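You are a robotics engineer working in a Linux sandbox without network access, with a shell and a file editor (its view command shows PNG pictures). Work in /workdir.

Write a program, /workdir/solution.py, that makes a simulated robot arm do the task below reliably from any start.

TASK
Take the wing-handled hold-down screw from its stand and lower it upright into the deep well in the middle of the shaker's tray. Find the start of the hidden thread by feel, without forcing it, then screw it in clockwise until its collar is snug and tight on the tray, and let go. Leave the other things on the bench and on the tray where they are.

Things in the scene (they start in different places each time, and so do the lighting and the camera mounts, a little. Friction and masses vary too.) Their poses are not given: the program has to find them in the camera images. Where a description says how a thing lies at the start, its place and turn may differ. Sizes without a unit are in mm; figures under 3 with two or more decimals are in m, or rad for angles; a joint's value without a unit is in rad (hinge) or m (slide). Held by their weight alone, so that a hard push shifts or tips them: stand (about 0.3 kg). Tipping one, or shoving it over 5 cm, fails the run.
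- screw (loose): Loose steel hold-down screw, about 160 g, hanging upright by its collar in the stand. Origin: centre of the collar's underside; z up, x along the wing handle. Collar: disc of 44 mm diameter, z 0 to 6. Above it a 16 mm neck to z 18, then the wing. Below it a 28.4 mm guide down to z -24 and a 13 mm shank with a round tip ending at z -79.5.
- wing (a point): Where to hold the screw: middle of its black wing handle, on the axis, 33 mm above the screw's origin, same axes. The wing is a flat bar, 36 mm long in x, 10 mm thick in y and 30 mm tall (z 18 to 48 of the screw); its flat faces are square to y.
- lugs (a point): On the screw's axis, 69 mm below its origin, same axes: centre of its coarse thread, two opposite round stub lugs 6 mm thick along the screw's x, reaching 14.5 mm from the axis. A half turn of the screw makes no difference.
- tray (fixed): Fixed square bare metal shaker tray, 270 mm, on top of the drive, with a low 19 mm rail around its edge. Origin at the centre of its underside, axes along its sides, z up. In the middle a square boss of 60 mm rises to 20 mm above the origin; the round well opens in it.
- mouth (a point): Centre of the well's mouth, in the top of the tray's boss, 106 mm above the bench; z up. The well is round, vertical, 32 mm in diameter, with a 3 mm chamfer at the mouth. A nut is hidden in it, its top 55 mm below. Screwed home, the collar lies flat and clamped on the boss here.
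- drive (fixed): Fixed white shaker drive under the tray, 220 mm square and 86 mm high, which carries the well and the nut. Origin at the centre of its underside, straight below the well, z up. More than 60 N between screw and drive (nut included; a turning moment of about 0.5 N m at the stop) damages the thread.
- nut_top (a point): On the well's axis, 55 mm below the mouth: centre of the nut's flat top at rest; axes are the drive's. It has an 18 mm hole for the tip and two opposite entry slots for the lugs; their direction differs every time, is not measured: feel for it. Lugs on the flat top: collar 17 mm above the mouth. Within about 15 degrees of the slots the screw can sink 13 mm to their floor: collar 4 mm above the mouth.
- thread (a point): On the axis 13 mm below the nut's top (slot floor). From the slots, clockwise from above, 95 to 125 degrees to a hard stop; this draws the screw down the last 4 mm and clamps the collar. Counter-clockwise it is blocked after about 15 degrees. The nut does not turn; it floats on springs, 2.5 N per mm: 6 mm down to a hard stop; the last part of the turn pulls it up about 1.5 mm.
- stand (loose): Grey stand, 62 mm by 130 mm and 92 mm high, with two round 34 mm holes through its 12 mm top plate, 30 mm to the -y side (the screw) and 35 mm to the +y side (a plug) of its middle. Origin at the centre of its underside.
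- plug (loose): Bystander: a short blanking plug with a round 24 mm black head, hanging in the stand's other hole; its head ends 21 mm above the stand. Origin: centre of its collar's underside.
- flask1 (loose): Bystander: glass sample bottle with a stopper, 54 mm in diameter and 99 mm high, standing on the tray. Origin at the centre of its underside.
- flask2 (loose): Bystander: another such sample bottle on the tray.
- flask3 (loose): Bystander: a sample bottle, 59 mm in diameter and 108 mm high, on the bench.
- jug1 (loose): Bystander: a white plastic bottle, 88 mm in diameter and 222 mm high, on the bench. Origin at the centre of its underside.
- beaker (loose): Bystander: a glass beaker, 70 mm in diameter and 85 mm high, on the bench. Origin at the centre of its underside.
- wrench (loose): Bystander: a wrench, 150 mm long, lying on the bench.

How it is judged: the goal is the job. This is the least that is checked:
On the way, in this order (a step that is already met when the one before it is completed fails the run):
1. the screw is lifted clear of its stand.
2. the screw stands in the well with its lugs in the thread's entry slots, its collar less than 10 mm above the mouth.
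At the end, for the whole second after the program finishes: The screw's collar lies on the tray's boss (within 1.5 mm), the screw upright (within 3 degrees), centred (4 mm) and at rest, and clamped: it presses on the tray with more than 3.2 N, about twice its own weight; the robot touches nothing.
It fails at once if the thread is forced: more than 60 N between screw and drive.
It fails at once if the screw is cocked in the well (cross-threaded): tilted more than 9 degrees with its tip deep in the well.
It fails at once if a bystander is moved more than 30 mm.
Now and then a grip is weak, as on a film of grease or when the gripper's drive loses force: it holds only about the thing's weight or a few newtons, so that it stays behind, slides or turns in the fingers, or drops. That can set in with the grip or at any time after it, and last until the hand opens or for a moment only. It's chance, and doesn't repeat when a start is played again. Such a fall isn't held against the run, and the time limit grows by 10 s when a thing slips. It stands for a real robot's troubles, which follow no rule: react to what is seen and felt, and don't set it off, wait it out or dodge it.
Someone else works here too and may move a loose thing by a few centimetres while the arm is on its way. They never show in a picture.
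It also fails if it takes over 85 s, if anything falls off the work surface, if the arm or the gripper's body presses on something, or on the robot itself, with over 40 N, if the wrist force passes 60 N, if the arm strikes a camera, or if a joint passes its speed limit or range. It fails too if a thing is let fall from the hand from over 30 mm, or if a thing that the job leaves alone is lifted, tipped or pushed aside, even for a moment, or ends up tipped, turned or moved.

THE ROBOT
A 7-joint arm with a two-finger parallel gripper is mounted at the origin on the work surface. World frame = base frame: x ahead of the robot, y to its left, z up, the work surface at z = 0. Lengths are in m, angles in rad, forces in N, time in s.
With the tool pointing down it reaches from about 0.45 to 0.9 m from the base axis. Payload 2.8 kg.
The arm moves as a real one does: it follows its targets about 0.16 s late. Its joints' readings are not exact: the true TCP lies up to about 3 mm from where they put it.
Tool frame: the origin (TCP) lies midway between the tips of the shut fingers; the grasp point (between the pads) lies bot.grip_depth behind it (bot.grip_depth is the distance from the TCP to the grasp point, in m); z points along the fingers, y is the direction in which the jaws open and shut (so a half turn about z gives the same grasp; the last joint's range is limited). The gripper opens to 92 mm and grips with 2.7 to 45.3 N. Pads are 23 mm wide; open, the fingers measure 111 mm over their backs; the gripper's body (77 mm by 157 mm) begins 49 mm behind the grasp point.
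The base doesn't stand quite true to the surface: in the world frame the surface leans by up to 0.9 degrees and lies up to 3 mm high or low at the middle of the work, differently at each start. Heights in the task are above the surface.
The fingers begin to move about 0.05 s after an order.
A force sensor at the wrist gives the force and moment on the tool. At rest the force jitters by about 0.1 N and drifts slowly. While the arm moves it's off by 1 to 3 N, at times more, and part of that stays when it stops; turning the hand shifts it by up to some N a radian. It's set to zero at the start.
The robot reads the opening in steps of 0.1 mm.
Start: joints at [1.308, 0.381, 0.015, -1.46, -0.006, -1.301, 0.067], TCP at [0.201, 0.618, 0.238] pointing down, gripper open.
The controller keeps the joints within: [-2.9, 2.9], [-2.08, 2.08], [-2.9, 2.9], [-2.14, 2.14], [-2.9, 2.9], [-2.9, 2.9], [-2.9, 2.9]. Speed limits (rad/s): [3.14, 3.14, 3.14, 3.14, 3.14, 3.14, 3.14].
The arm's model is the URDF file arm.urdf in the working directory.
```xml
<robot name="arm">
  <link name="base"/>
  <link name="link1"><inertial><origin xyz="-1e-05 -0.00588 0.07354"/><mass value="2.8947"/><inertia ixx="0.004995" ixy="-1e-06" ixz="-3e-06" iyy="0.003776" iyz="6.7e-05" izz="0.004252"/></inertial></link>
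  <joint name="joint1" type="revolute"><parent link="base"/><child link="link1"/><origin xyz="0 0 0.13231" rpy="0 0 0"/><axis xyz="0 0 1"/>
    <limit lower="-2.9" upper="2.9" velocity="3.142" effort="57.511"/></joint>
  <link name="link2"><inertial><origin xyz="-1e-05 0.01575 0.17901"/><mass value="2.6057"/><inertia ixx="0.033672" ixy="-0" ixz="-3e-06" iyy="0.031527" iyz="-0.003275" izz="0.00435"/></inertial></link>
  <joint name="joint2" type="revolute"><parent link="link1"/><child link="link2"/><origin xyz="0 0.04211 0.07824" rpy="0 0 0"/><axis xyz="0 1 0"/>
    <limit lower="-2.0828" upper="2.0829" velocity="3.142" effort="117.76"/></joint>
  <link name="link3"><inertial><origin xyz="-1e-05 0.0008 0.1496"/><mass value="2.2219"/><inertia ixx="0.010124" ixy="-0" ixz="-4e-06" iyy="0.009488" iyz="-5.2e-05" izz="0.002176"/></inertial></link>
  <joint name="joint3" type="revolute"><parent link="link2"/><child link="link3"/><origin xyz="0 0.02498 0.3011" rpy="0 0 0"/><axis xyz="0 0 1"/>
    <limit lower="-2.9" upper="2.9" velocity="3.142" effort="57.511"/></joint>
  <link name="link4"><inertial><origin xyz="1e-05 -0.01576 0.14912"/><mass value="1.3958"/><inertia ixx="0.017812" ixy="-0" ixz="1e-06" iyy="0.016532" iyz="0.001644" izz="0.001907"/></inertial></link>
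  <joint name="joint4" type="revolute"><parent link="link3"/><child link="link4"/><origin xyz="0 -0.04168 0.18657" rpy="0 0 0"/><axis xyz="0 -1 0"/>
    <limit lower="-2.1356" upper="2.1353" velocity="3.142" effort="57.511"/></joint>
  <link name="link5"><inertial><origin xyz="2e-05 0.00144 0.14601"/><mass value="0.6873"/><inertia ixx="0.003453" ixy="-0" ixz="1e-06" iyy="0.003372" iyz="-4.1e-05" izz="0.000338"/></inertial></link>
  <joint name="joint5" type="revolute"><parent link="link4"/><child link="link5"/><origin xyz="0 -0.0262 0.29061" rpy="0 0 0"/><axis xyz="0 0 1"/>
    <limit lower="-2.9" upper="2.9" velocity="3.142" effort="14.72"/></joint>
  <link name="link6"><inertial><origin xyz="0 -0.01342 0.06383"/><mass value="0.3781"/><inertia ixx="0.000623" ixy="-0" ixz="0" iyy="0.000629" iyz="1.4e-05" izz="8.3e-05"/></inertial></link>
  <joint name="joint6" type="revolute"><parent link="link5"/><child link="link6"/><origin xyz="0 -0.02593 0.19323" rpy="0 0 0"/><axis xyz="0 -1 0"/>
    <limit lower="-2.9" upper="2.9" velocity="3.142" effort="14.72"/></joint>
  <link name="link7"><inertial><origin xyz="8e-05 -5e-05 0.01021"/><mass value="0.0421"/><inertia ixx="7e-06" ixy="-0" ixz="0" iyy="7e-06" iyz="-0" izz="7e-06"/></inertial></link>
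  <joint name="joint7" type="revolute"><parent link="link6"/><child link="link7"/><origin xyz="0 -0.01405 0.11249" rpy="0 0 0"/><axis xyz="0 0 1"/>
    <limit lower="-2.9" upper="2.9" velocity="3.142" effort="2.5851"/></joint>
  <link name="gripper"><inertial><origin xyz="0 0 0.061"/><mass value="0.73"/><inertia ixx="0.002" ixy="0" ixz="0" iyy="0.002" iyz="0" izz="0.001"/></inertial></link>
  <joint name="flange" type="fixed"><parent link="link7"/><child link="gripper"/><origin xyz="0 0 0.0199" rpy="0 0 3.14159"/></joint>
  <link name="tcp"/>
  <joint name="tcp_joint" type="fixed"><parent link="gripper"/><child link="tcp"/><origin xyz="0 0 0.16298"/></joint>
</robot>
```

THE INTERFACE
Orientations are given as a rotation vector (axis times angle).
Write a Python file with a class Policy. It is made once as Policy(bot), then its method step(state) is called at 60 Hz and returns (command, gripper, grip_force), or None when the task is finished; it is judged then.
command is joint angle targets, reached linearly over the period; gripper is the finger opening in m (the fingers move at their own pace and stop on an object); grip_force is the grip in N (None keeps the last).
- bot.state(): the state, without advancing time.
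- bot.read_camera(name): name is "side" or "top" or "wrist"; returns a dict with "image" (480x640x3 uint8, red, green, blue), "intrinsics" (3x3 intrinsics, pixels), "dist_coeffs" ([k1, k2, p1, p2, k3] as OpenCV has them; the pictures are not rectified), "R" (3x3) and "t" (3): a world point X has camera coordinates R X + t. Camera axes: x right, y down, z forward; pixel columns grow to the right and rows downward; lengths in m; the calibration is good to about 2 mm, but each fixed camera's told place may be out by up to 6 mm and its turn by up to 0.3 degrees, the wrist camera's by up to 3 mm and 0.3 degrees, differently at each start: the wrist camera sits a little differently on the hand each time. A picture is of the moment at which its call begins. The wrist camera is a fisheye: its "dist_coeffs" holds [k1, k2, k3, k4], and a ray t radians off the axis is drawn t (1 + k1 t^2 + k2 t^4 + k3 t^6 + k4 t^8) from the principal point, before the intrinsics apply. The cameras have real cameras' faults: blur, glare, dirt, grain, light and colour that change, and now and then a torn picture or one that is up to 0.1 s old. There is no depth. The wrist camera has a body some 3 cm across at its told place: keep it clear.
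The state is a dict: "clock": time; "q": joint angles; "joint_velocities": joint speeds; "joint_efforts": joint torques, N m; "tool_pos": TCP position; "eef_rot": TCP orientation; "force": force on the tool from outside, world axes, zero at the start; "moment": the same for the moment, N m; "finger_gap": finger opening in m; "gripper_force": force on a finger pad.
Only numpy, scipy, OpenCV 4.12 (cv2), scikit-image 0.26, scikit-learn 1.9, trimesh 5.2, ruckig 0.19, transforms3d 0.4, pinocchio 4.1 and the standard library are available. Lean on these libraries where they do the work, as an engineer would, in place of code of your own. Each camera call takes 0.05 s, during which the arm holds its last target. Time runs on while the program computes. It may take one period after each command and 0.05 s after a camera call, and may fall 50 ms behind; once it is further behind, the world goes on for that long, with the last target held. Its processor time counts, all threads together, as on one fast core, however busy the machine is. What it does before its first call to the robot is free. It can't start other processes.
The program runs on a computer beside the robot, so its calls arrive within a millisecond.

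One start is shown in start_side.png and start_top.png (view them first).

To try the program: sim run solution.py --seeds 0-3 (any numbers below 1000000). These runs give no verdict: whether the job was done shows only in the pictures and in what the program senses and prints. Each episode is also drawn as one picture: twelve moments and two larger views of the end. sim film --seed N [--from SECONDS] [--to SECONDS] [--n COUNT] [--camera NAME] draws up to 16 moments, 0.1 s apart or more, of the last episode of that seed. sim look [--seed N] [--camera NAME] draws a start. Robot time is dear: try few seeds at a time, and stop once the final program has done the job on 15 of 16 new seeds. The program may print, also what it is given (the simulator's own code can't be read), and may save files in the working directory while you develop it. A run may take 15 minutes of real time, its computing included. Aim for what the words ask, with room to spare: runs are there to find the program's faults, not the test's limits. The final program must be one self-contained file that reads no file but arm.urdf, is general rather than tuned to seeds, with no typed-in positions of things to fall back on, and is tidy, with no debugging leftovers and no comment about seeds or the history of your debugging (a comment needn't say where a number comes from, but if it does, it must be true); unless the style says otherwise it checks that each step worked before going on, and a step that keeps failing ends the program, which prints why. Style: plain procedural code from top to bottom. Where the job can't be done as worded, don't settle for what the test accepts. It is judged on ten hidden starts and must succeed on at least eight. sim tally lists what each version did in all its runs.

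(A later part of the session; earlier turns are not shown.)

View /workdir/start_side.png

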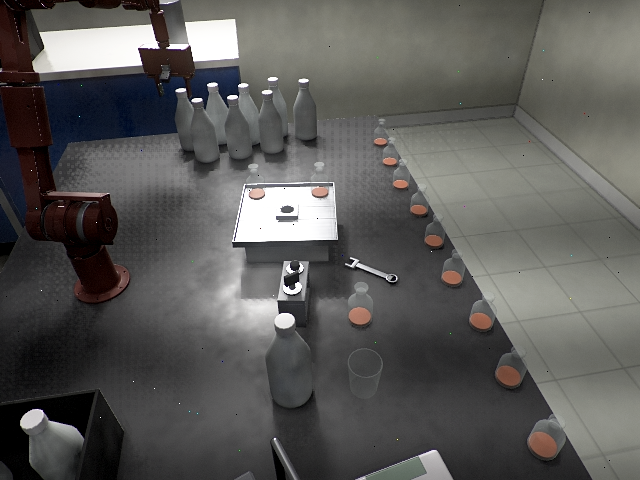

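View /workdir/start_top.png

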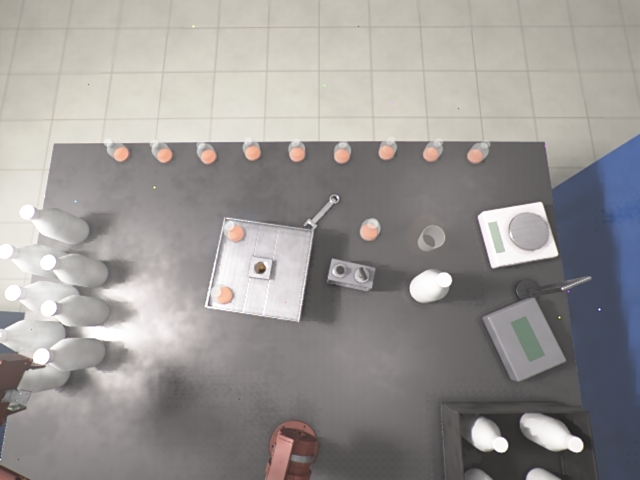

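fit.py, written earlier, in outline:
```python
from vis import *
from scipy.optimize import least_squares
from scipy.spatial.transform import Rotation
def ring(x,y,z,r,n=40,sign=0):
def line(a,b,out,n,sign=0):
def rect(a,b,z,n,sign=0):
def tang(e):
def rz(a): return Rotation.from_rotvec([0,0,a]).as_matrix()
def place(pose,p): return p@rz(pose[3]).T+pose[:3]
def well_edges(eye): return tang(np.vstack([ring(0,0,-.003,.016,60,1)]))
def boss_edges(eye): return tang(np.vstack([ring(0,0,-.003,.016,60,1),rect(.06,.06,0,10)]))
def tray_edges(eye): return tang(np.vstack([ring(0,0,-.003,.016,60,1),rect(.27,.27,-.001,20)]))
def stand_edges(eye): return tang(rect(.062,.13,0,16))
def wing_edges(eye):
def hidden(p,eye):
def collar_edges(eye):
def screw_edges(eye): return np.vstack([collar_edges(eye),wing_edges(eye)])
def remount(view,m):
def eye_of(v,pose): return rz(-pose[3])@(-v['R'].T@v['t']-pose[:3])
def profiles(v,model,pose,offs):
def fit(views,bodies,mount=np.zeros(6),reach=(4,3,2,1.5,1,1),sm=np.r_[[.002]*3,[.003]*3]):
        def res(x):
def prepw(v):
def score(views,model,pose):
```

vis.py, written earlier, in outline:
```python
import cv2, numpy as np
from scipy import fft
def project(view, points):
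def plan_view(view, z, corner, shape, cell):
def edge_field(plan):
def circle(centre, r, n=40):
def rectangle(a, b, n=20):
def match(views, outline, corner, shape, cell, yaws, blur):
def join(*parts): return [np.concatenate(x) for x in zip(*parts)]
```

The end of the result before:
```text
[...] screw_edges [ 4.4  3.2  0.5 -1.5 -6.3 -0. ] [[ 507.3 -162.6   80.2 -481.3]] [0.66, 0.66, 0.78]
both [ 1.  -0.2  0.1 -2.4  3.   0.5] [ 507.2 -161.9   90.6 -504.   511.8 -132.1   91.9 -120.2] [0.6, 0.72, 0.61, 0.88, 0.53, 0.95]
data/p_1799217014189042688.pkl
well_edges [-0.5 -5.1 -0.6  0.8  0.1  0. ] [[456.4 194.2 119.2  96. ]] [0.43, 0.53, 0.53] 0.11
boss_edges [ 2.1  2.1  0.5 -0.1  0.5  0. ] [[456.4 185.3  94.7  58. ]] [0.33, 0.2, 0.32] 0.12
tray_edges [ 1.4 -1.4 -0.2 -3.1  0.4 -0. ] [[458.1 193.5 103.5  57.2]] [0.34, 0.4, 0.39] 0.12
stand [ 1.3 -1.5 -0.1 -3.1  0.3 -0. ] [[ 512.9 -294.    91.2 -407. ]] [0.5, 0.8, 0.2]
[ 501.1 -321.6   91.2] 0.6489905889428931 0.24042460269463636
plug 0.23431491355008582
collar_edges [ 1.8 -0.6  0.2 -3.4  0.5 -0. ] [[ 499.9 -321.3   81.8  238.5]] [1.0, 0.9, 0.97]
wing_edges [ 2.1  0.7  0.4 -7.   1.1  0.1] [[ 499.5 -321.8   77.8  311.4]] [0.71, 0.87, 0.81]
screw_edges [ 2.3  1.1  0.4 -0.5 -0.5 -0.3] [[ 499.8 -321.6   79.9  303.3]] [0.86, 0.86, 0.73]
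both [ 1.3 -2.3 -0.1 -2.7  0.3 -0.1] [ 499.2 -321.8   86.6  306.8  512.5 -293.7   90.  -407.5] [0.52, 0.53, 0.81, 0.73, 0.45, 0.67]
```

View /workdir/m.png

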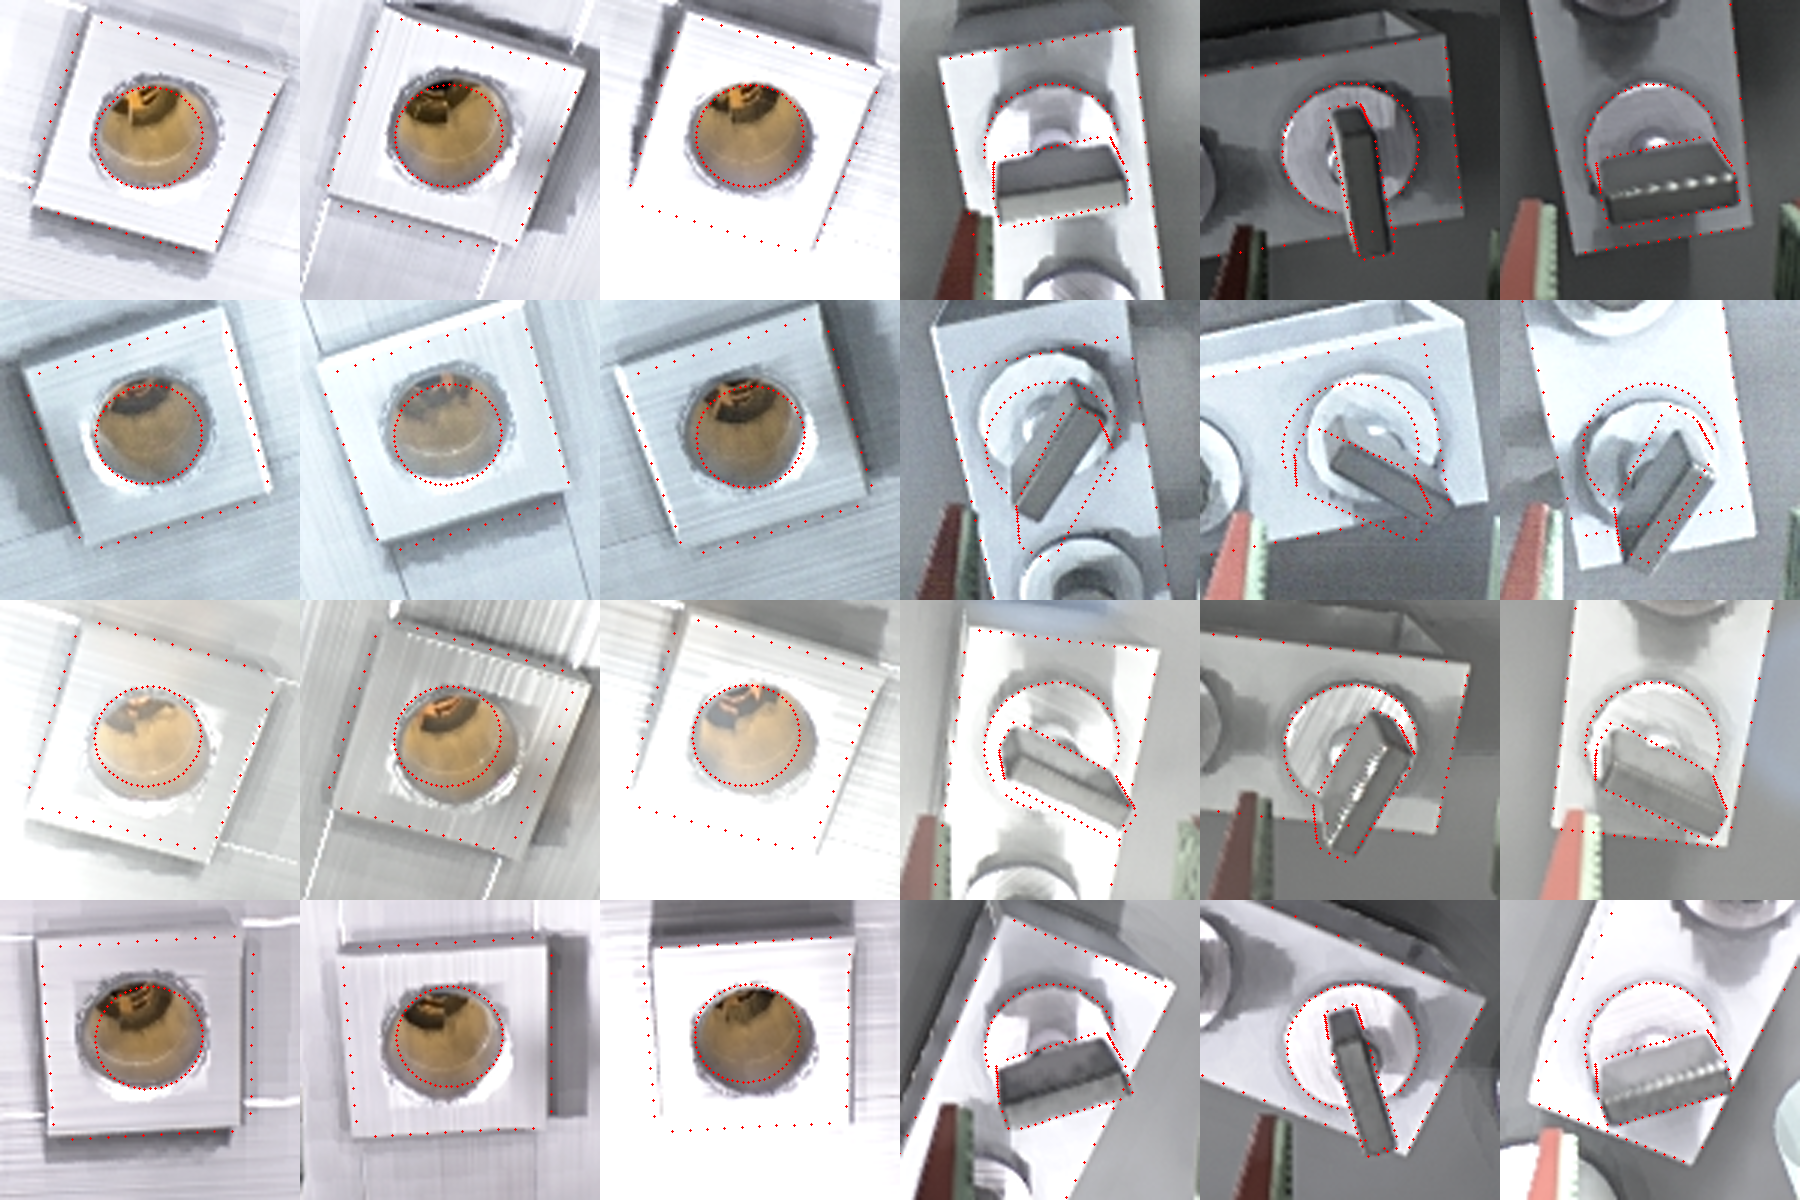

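```bash
cd /workdir; cat > v6.py <<'E'
from fit import *
import pickle,glob,time
np.set_printoptions(suppress=True,precision=1,linewidth=200)
rows=[]
for f in sorted(glob.glob('data/p_*'))[:4]:
    d=pickle.load(open(f,'rb'));V=[prepw(v) for v in d['views']];print(f);row=[]
    for v in V[:3]:
        cell=.0005;sh=(192,192);c=d['well']-.048
        r=match([v],[(.104,1,*circle(0,.017,80))],c,sh,cell,[0],1.);print(r[0],r[1]*1e3)
        vv=dict(v,grey=v['image'][...,::-1].copy())
        im=plan_view(vv,.106,r[1]-.04,(320,320),.00025)
        for a in np.arange(0,6.28,.4):
            for R in (16,19): cv2.circle(im,(int(160+R*4*np.cos(a)),int(160+R*4*np.sin(a))),1,(0,0,255),-1)
        row.append(im)
    for v in V[:3]:
        vv=dict(v,grey=v['image'][...,::-1].copy())
        im=plan_view(vv,.105,d['well']-.176,(320,320),.0011)
        for q in place(np.r_[0,0,0,d['tyaw']],rect(.27,.27,0,10)[:,:3]): cv2.circle(im,(int(160+q[1]/.0011),int(160+q[0]/.0011)),1,(0,0,255),-1)
        row.append(im)
    rows.append(np.hstack(row))
cv2.imwrite('m.png',np.vstack(rows))
E
python v6.py
```

View /workdir/m.png

```text
data/p_1799217010350714533.pkl
0.5398067 [549.5 101. ]
0.62898815 [548.   98.5]
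0.6981416 [545.5  99. ]
data/p_1799217011595290707.pkl
0.6504129 [615.5 110. ]
0.5654025 [615.5 110. ]
0.61588854 [617. 111.]
data/p_1799217012824512118.pkl
0.5373053 [496.5 223. ]
0.42273283 [491. 223.]
0.67524934 [491.  227.5]
data/p_1799217014189042688.pkl
0.5806025 [458.  196.5]
0.6418724 [457.5 194.5]
0.7950939 [455.  193.5]
```

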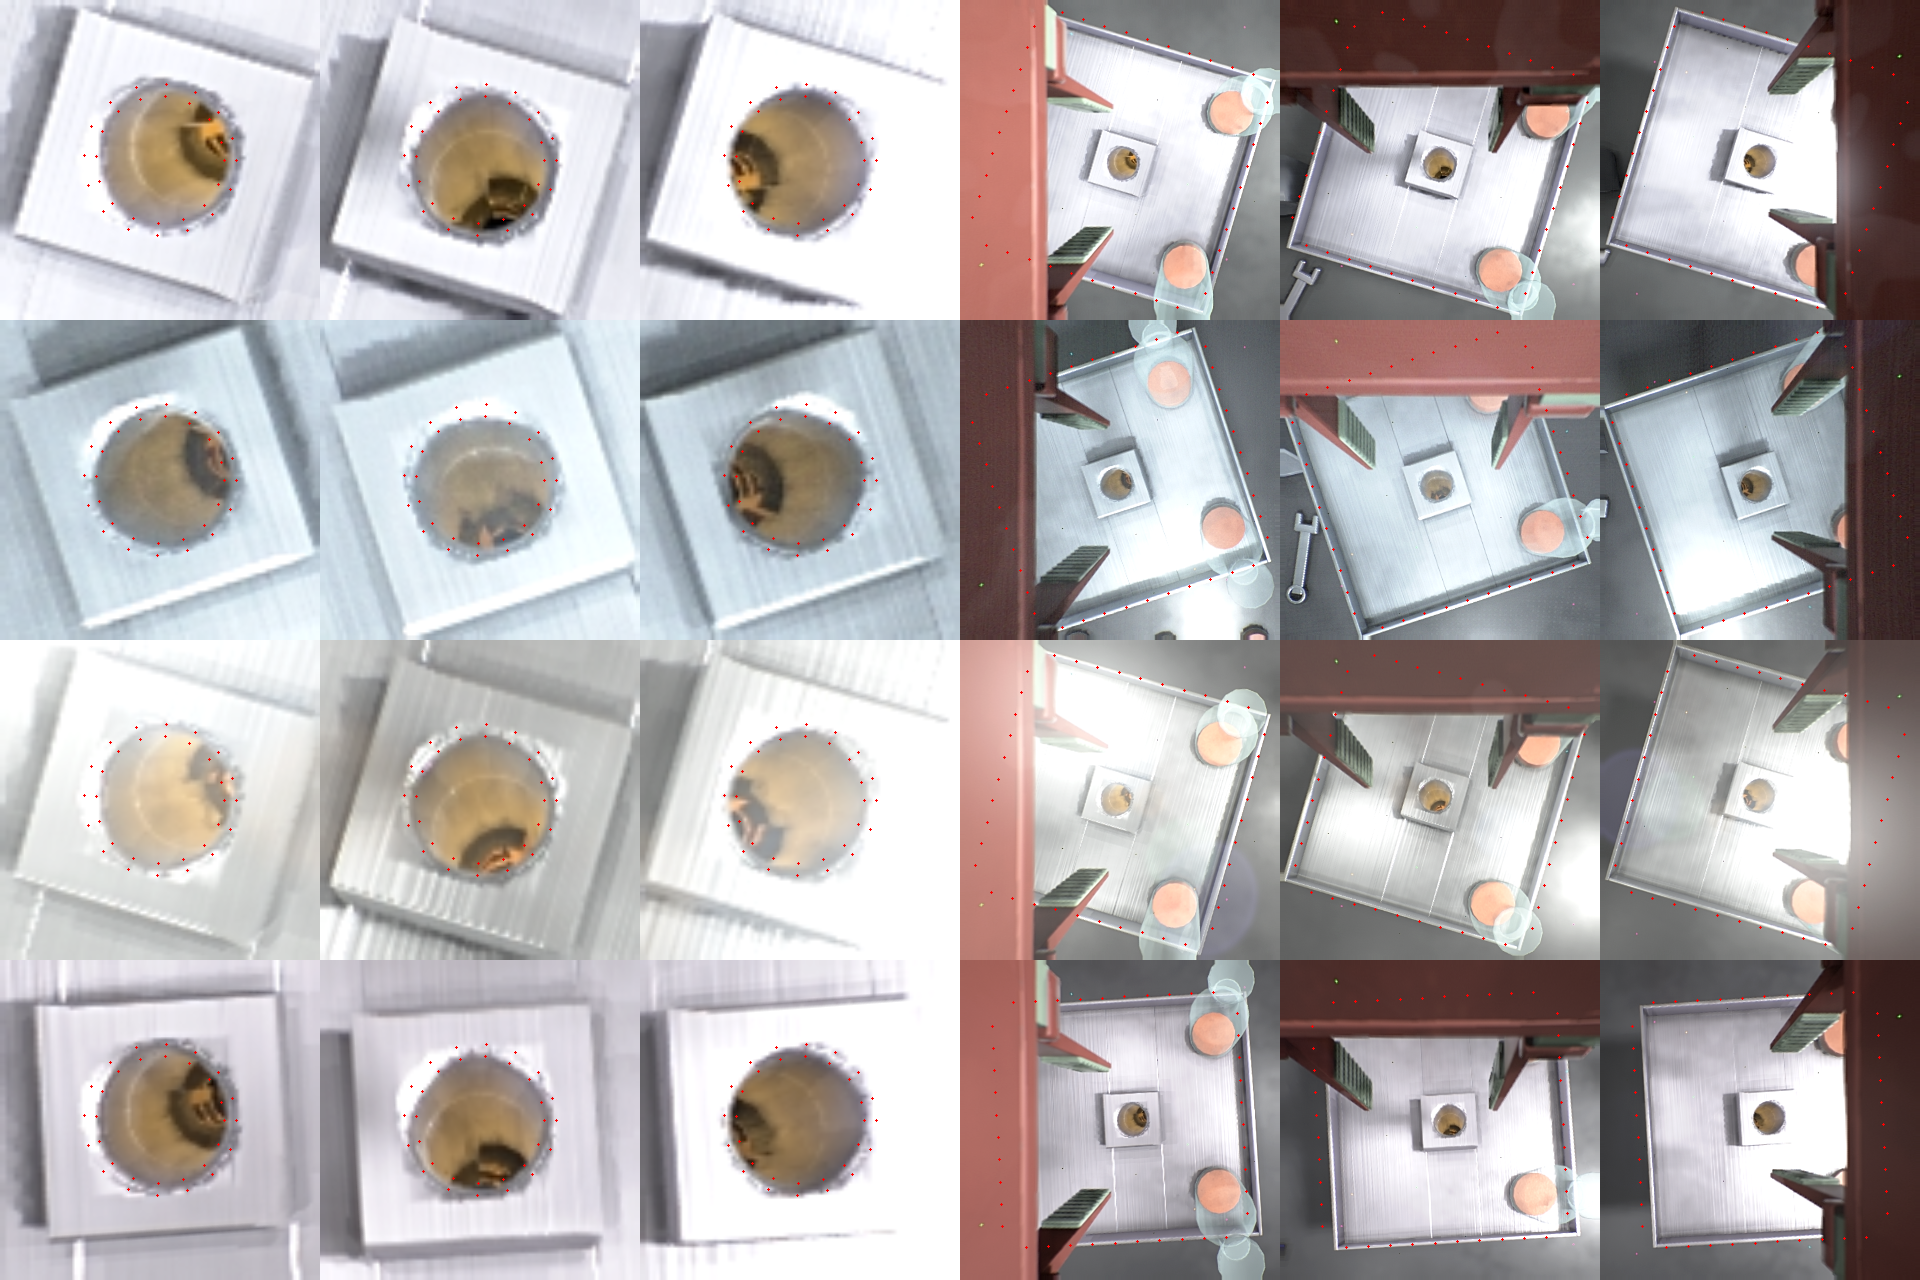

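```bash
cd /workdir; cat > fit.py <<'E'
from vis import *
from scipy.optimize import least_squares
def ring(y,z,r,n,sign=0):
    a=2*np.pi*np.arange(n)/n;c,s=np.cos(a),np.sin(a)
    return np.c_[r*c,y+r*s,z+0*a,-s,c,0*a,sign+0*a]
def rect(a,b,z,n,sign=0):
    cs=np.array([[a,-b,2*z],[a,b,2*z],[-a,b,2*z],[-a,-b,2*z]])/2
    s=np.arange(1,n+1)[:,None]/(n+1)
    return np.vstack([np.c_[p+s*(q-p),np.tile(np.r_[(q-p)/np.linalg.norm(q-p),sign],(n,1))] for p,q in zip(cs,np.roll(cs,-1,0))])
def rot(pose): return cv2.Rodrigues(np.array([pose[4],pose[5],0.]))[0]@cv2.Rodrigues(np.array([0,0,pose[3]]))[0]
def place(pose,p): return p@rot(pose).T+pose[:3]
TE=np.vstack([ring(0,-.003,.016,40,1),ring(0,0,.019,40,1),rect(.06,.06,0,14),rect(.27,.27,-.001,20,-1)])
def tray_edges(eye): return TE
SE=np.vstack([rect(.062,.13,0,20),ring(.035,.021,.0115,16)])
def stand_edges(eye): return SE
WC=np.array([0,0,.033]);WH=np.array([.018,.005,.015])-.0005
def wing_edges(eye):
    rows=[]
    for k in range(3):
        i,j=(k+1)%3,(k+2)%3
        for si in(1,-1):
            for sj in(1,-1):
                fi=si*(eye-WC)[i]>WH[i];fj=sj*(eye-WC)[j]>WH[j]
                if fi!=fj:
                    n=int(WH[k]/.0012);e=np.zeros((n,7));e[:,:3]=WC
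                    e[:,i]+=si*WH[i];e[:,j]+=sj*WH[j];e[:,k]+=np.linspace(-.8,.8,n)*WH[k]
                    e[:,3+k]=si*sj*(1 if fi else -1);e[:,6]=1;rows.append(e)
    return np.vstack(rows)
def hidden(p,eye):
    d=eye-p;a=(WC-WH-.002-p)/d;b=(WC+WH+.002-p)/d
    return np.minimum(a,b).max(1)<np.maximum(a,b).min(1)
def collar_edges(eye):
    e=ring(0,.0055,.0215,60);return e[~hidden(e[:,:3],eye)]
def screw_edges(eye): return np.vstack([collar_edges(eye),wing_edges(eye)])
def remount(view,m):
    R=cv2.Rodrigues(m[3:])[0]
    return dict(view,R=R@view['R'],t=R@view['t']+m[:3])
def eye_of(v,pose): return rot(pose).T@(-v['R'].T@v['t']-pose[:3])
def outline(v,model,pose):
    e=model(eye_of(v,pose))
    uv=project(v,place(pose,e[:,:3]));t=project(v,place(pose,e[:,:3]+1e-4*e[:,3:6]))-uv
    n=np.c_[-t[:,1],t[:,0]]/np.linalg.norm(t,axis=1)[:,None]
    k=uv[:,1]<335
    return e[k],uv[k],n[k]
def strength(v,at,n,sign):
    g=cv2.remap(v['grad'],at.astype('f4'),None,cv2.INTER_LINEAR);n=n.astype('f4')
    across=g[...,0]*n[:,:1]+g[...,1]*n[:,1:];s=np.where(sign[:,None]!=0,np.maximum(across*sign[:,None].astype('f4'),0),abs(across))
    return s*across**2/(g[...,0]**2+g[...,1]**2+1e-6)
def search(v,model,pose,px,yaws):
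    sh=np.mgrid[-px:px+1,-px:px+1].reshape(2,-1).T;best=(-1,)
    for yaw in yaws:
        p=pose+[0,0,0,yaw,0,0];e,uv,n=outline(v,model,p)
        s=strength(v,uv[:,None]+sh,n,e[:,6]);s=(s/(s+5)).mean(0)
        if s.max()>best[0]: best=(s.max(),p,sh[s.argmax()])
    s,p,d=best;uv=project(v,p[:3]+np.array([[0,0,0],[.001,0,0],[0,.001,0]]))
    p[:2]+=.001*np.linalg.solve((uv[1:]-uv[0]).T,d)
    return s,p
def fit(views,model,starts,pose,sp,mount,sm,reach=(1.5,1.2,1,1)):
    x0=np.r_[mount,pose];x=x0.copy();sig=np.r_[sm,sp];cams=[remount(v,mount) for v in views]
    for rch in reach:
        offs=np.arange(-2*rch,2*rch+.01,.2);obs=[]
        for v,c,p in zip(views,cams,starts):
            e,uv,n=outline(c,model,p);s=strength(v,uv[:,None]+offs[:,None]*n[:,None],n,e[:,6])
            peak=np.zeros_like(s);peak[:,1:-1]=s[:,1:-1]*((s[:,1:-1]>=s[:,2:])&(s[:,1:-1]>s[:,:-2]))
            i=(peak*np.exp(-.5*(offs/rch)**2)).argmax(1);h=peak[np.arange(len(i)),i]
            obs.append((v,e[:,:3],uv+n*offs[i,None],n,h/(h+4)))
        def miss(x): return [((project(remount(v,x[:6]),place(x[6:],p))-uv)*n).sum(1) for v,p,uv,n,w in obs]
        def res(u):
            r=np.concatenate(miss(x0+u*sig))
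            return np.r_[np.concatenate([o[4] for o in obs])*r/(1+(r/.5)**2)**.25,u]
        x=x0+sig*least_squares(res,(x-x0)/sig,max_nfev=4,diff_step=None).x
        cams=[remount(v,x[:6]) for v in views];starts=[x[6:]]*len(views)
    sup=[round(float(np.mean((o[4]>.4)&(abs(r)<.8))),2) for o,r in zip(obs,miss(x))]
    return x[:6],x[6:],sup
def prepw(v):
    g=v['grey']=cv2.cvtColor(v['image'],cv2.COLOR_RGB2GRAY).astype('f4')
    g=cv2.GaussianBlur(g,(0,0),.6)
    v['grad']=np.dstack([cv2.Sobel(g,-1,1,0),cv2.Sobel(g,-1,0,1)])/8
    return v
def draw(v,bodies,c,k=4,h=48):
    u=project(v,c[None,:3]+[0,0,.01])[0].astype(int);im=cv2.resize(v['image'][u[1]-h:u[1]+h,u[0]-h:u[0]+h,::-1],None,fx=k,fy=k,interpolation=cv2.INTER_CUBIC)
    for m,p in bodies:
        for q in (project(v,place(p,m(eye_of(v,p))[:,:3]))-u+h+.5)*k-.5: cv2.circle(im,tuple(np.rint(q).astype(int)),1,(0,0,255),-1)
    return im
E
cat > v5.py <<'E'
from fit import *
import pickle,glob,time
np.set_printoptions(suppress=True,precision=1,linewidth=200)
rows=[];SM=np.r_[[.002]*3,[.003]*3];SP=np.array([.02,.02,.005,.5,.008,.008])
for f in sorted(glob.glob('data/p_*'))[:4]:
    d=pickle.load(open(f,'rb'));V=[prepw(v) for v in d['views']];print(f)
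    p=np.r_[d['well'],.106,d['tyaw'],0,0];t=time.time()
    st=[search(v,tray_edges,p,16,np.radians(np.arange(-3,3.1,.75))) for v in V[:3]];print([(round(s*100),q[:4]*1e3) for s,q in st])
    mo,P,s=fit(V[:3],tray_edges,[q for _,q in st],p,SP,np.zeros(6),SM);print('tray',mo*1e3,P*1e3,s,round(time.time()-t,2))
    row=[draw(remount(v,mo),[(tray_edges,P)],P,3,50) for v in V[:3]]
    W=[remount(v,mo) for v in V[4:7]]
    c=complex(*d['screw'])+.03j*np.exp(1j*d['syaw']);sp=np.array([c.real,c.imag,.092,d['syaw'],*P[4:]])
    st=[search(v,stand_edges,sp,14,np.radians(np.arange(-6,6.1,1.5))) for v in W];print([(round(s*100),q[:4]*1e3) for s,q in st])
    mo2,S,s=fit(V[4:7],stand_edges,[q for _,q in st],sp,SP,mo,SM/3);print('stand',mo2*1e3,S*1e3,s)
    W=[remount(v,mo2) for v in V[4:7]]
    p=np.r_[place(S,np.array([0,-.03,0])),0,S[4:]];ys=np.radians(np.arange(-90,90,6));t=time.time()
    st=[search(v,screw_edges,p,5,ys) for v in W];print(p*1e3,[(round(s*100),q[:4]*1e3) for s,q in st],time.time()-t)
    p=max(st,key=lambda a:a[0])[1]
    for m in(collar_edges,wing_edges,screw_edges):
        mo3,P,s=fit(V[4:7],m,[p]*3,p,SP,mo2,SM/100);print(m.__name__,mo3*1e3,P*1e3,s)
    row+=[draw(remount(v,mo3),[(screw_edges,P),(stand_edges,S)],P,3,50) for v in V[4:7]]
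    rows.append(np.hstack(row))
cv2.imwrite('m.png',np.vstack(rows))
E
python v5.py
```

View /workdir/m.png

```text
data/p_1799217010350714533.pkl
[(62, array([ 547.6,  102.8,  106. , -288. ])), (64, array([ 549.7,   99.3,  106. , -288. ])), (62, array([ 545.1,   98.1,  106. , -288. ]))]
tray [ 0.7 -2.3 -0.8  0.4  1.3  0.1] [ 546.3  100.   106.8 -287.     0.3   -1.2] [0.52, 0.61, 0.59] 0.79
[(78, array([ 561.2, -162.1,   92. ,  183.3])), (67, array([ 560.2, -163. ,   92. ,  157.1])), (80, array([ 561.9, -163. ,   92. ,  157.1]))]
stand [ 0.7 -2.4 -0.9  0.3  1.4  0.2] [ 561.3 -162.7   94.9  168.6    2.8   -1.2] [0.81, 0.84, 0.96]
[ 566.3 -192.3   94.8    0.     2.8   -1.2] [(73, array([ 566.3, -192.3,   94.8,  104.7])), (75, array([ 566.3, -192.3,   94.8,  209.4])), (67, array([ 566.3, -192.3,   94.8,  209.4]))] 0.18163633346557617
collar_edges [ 0.7 -2.4 -0.9  0.3  1.4  0.2] [ 566.4 -192.2   94.1  187.     1.8   -1.5] [1.0, 0.96, 0.87]
wing_edges [ 0.7 -2.4 -0.9  0.3  1.4  0.2] [ 566.5 -192.8   92.8  189.4    1.     0.2] [0.59, 0.83, 0.79]
screw_edges [ 0.7 -2.4 -0.9  0.3  1.4  0.2] [ 566.4 -192.3   93.5  188.4    8.5    2.2] [0.62, 0.86, 0.79]
data/p_1799217011595290707.pkl
[(63, array([613.8, 110.3, 106. , 314.2])), (67, array([617.6, 111.7, 106. , 314.2])), (65, array([616.5, 109.3, 106. , 327.2]))]
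tray [-1.  -0.7 -0.2 -0.4  0.3  0.2] [615.8 110.3 106.1 319.1  -1.1  13. ] [0.65, 0.64, 0.68] 0.48
[(71, array([ 534.4, -170. ,   92. ,  209.4])), (65, array([ 533.2, -169.1,   92. ,  209.4])), (78, array([ 534. , -169.8,   92. ,  209.4]))]
stand [-1.1 -1.  -0.4 -0.3  0.3  0.2] [ 534.  -169.1   94.8  204.5   -1.7    9.3] [0.86, 0.68, 0.9]
[ 540.1 -198.5   94.8    0.    -1.7    9.3] [(80, array([ 540.1, -198.5,   94.8, 1047.2])), (69, array([ 540.1, -198.5,   94.8, 1047.2])), (69, array([ 539.1, -198.5,   94.8, 1047.2]))] 0.17900419235229492
collar_edges [-1.1 -1.  -0.4 -0.3  0.3  0.2] [ 540.  -198.5   94.8 1136.7   -1.7    8.9] [0.95, 0.96, 1.0]
wing_edges [-1.1 -1.  -0.4 -0.3  0.3  0.2] [ 539.6 -198.8   94.2 1048.6   -2.3    9. ] [0.81, 0.71, 0.59]
screw_edges [-1.1 -1.  -0.4 -0.3  0.3  0.2] [ 539.9 -198.6   94.4 1045.5   -0.7    5.4] [0.82, 0.66, 0.71]
data/p_1799217012824512118.pkl
[(53, array([ 496.2,  225.2,  106. , -288. ])), (57, array([ 494.2,  223.6,  106. , -288. ])), (52, array([ 492.6,  227.1,  106. , -288. ]))]
tray [ 1.2 -0.1 -0.3 -0.1  3.3  0.7] [ 493.7  225.8  107.5 -285.2    5.    -1.2] [0.38, 0.42, 0.44] 0.49
[(69, array([ 511.8, -132.1,   92. , -130.9])), (70, array([ 511.7, -132. ,   92. , -104.7])), (76, array([ 511.3, -132.9,   92. , -104.7]))]
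stand [ 1.   0.  -0.2 -0.2  3.2  0.8] [ 511.6 -132.4   92.1 -121.6   10.6   -1.4] [0.75, 0.84, 0.89]
[ 508.  -162.2   91.7    0.    10.6   -1.4] [(64, array([ 508. , -163.2,   91.7, -418.9])), (70, array([ 508. , -162.2,   91.7, -418.9])), (66, array([ 508. , -162.2,   91.7, -523.6]))] 0.18233418464660645
collar_edges [ 1.   0.  -0.2 -0.2  3.2  0.8] [ 507.8 -162.2   90.7 -490.    10.    -1.6] [0.94, 0.84, 0.88]
wing_edges [ 1.   0.  -0.2 -0.2  3.2  0.8] [ 507.6 -162.2   89.9 -475.1   14.9   -2.2] [0.6, 0.62, 0.78]
screw_edges [ 1.   0.  -0.2 -0.2  3.2  0.8] [ 507.7 -162.    91.  -478.4   13.5   -3.9] [0.65, 0.73, 0.77]
data/p_1799217014189042688.pkl
[(54, array([457.6, 199.1, 106. ,  52.4])), (62, array([457.1, 193.7, 106. ,  65.4])), (55, array([455.1, 193.5, 106. ,  39.3]))]
tray [ 1.2 -0.8  0.   2.3  0.5 -0.1] [456.8 195.5 104.6  63.9   7.   -5.3] [0.6, 0.35, 0.4] 0.48
[(67, array([ 511.9, -294.5,   92. , -392.7])), (83, array([ 513. , -294.1,   92. , -392.7])), (72, array([ 511.7, -293.1,   92. , -392.7]))]
stand [ 0.9 -1.6 -0.2  2.6  0.3 -0.1] [ 511.6 -294.    91.4 -395.1    6.6   -7.4] [0.73, 0.89, 0.8]
[ 500.  -321.7   91.2    0.     6.6   -7.4] [(80, array([ 500. , -321.7,   91.2,  314.2])), (84, array([ 500. , -321.7,   91.2,  314.2])), (69, array([ 500. , -321.7,   91.2,  314.2]))] 0.18950176239013672
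collar_edges [ 0.9 -1.6 -0.2  2.6  0.3 -0.1] [ 499.9 -321.6   90.5  496.     6.    -7.7] [0.97, 0.94, 0.74]
wing_edges [ 0.9 -1.6 -0.2  2.6  0.3 -0.1] [ 499.8 -321.8   89.8  311.6    6.    -8. ] [0.69, 0.95, 0.81]
screw_edges [ 0.9 -1.6 -0.2  2.6  0.3 -0.1] [ 499.8 -321.5   90.1  306.1   11.3   -8. ] [0.85, 0.93, 0.75]
```

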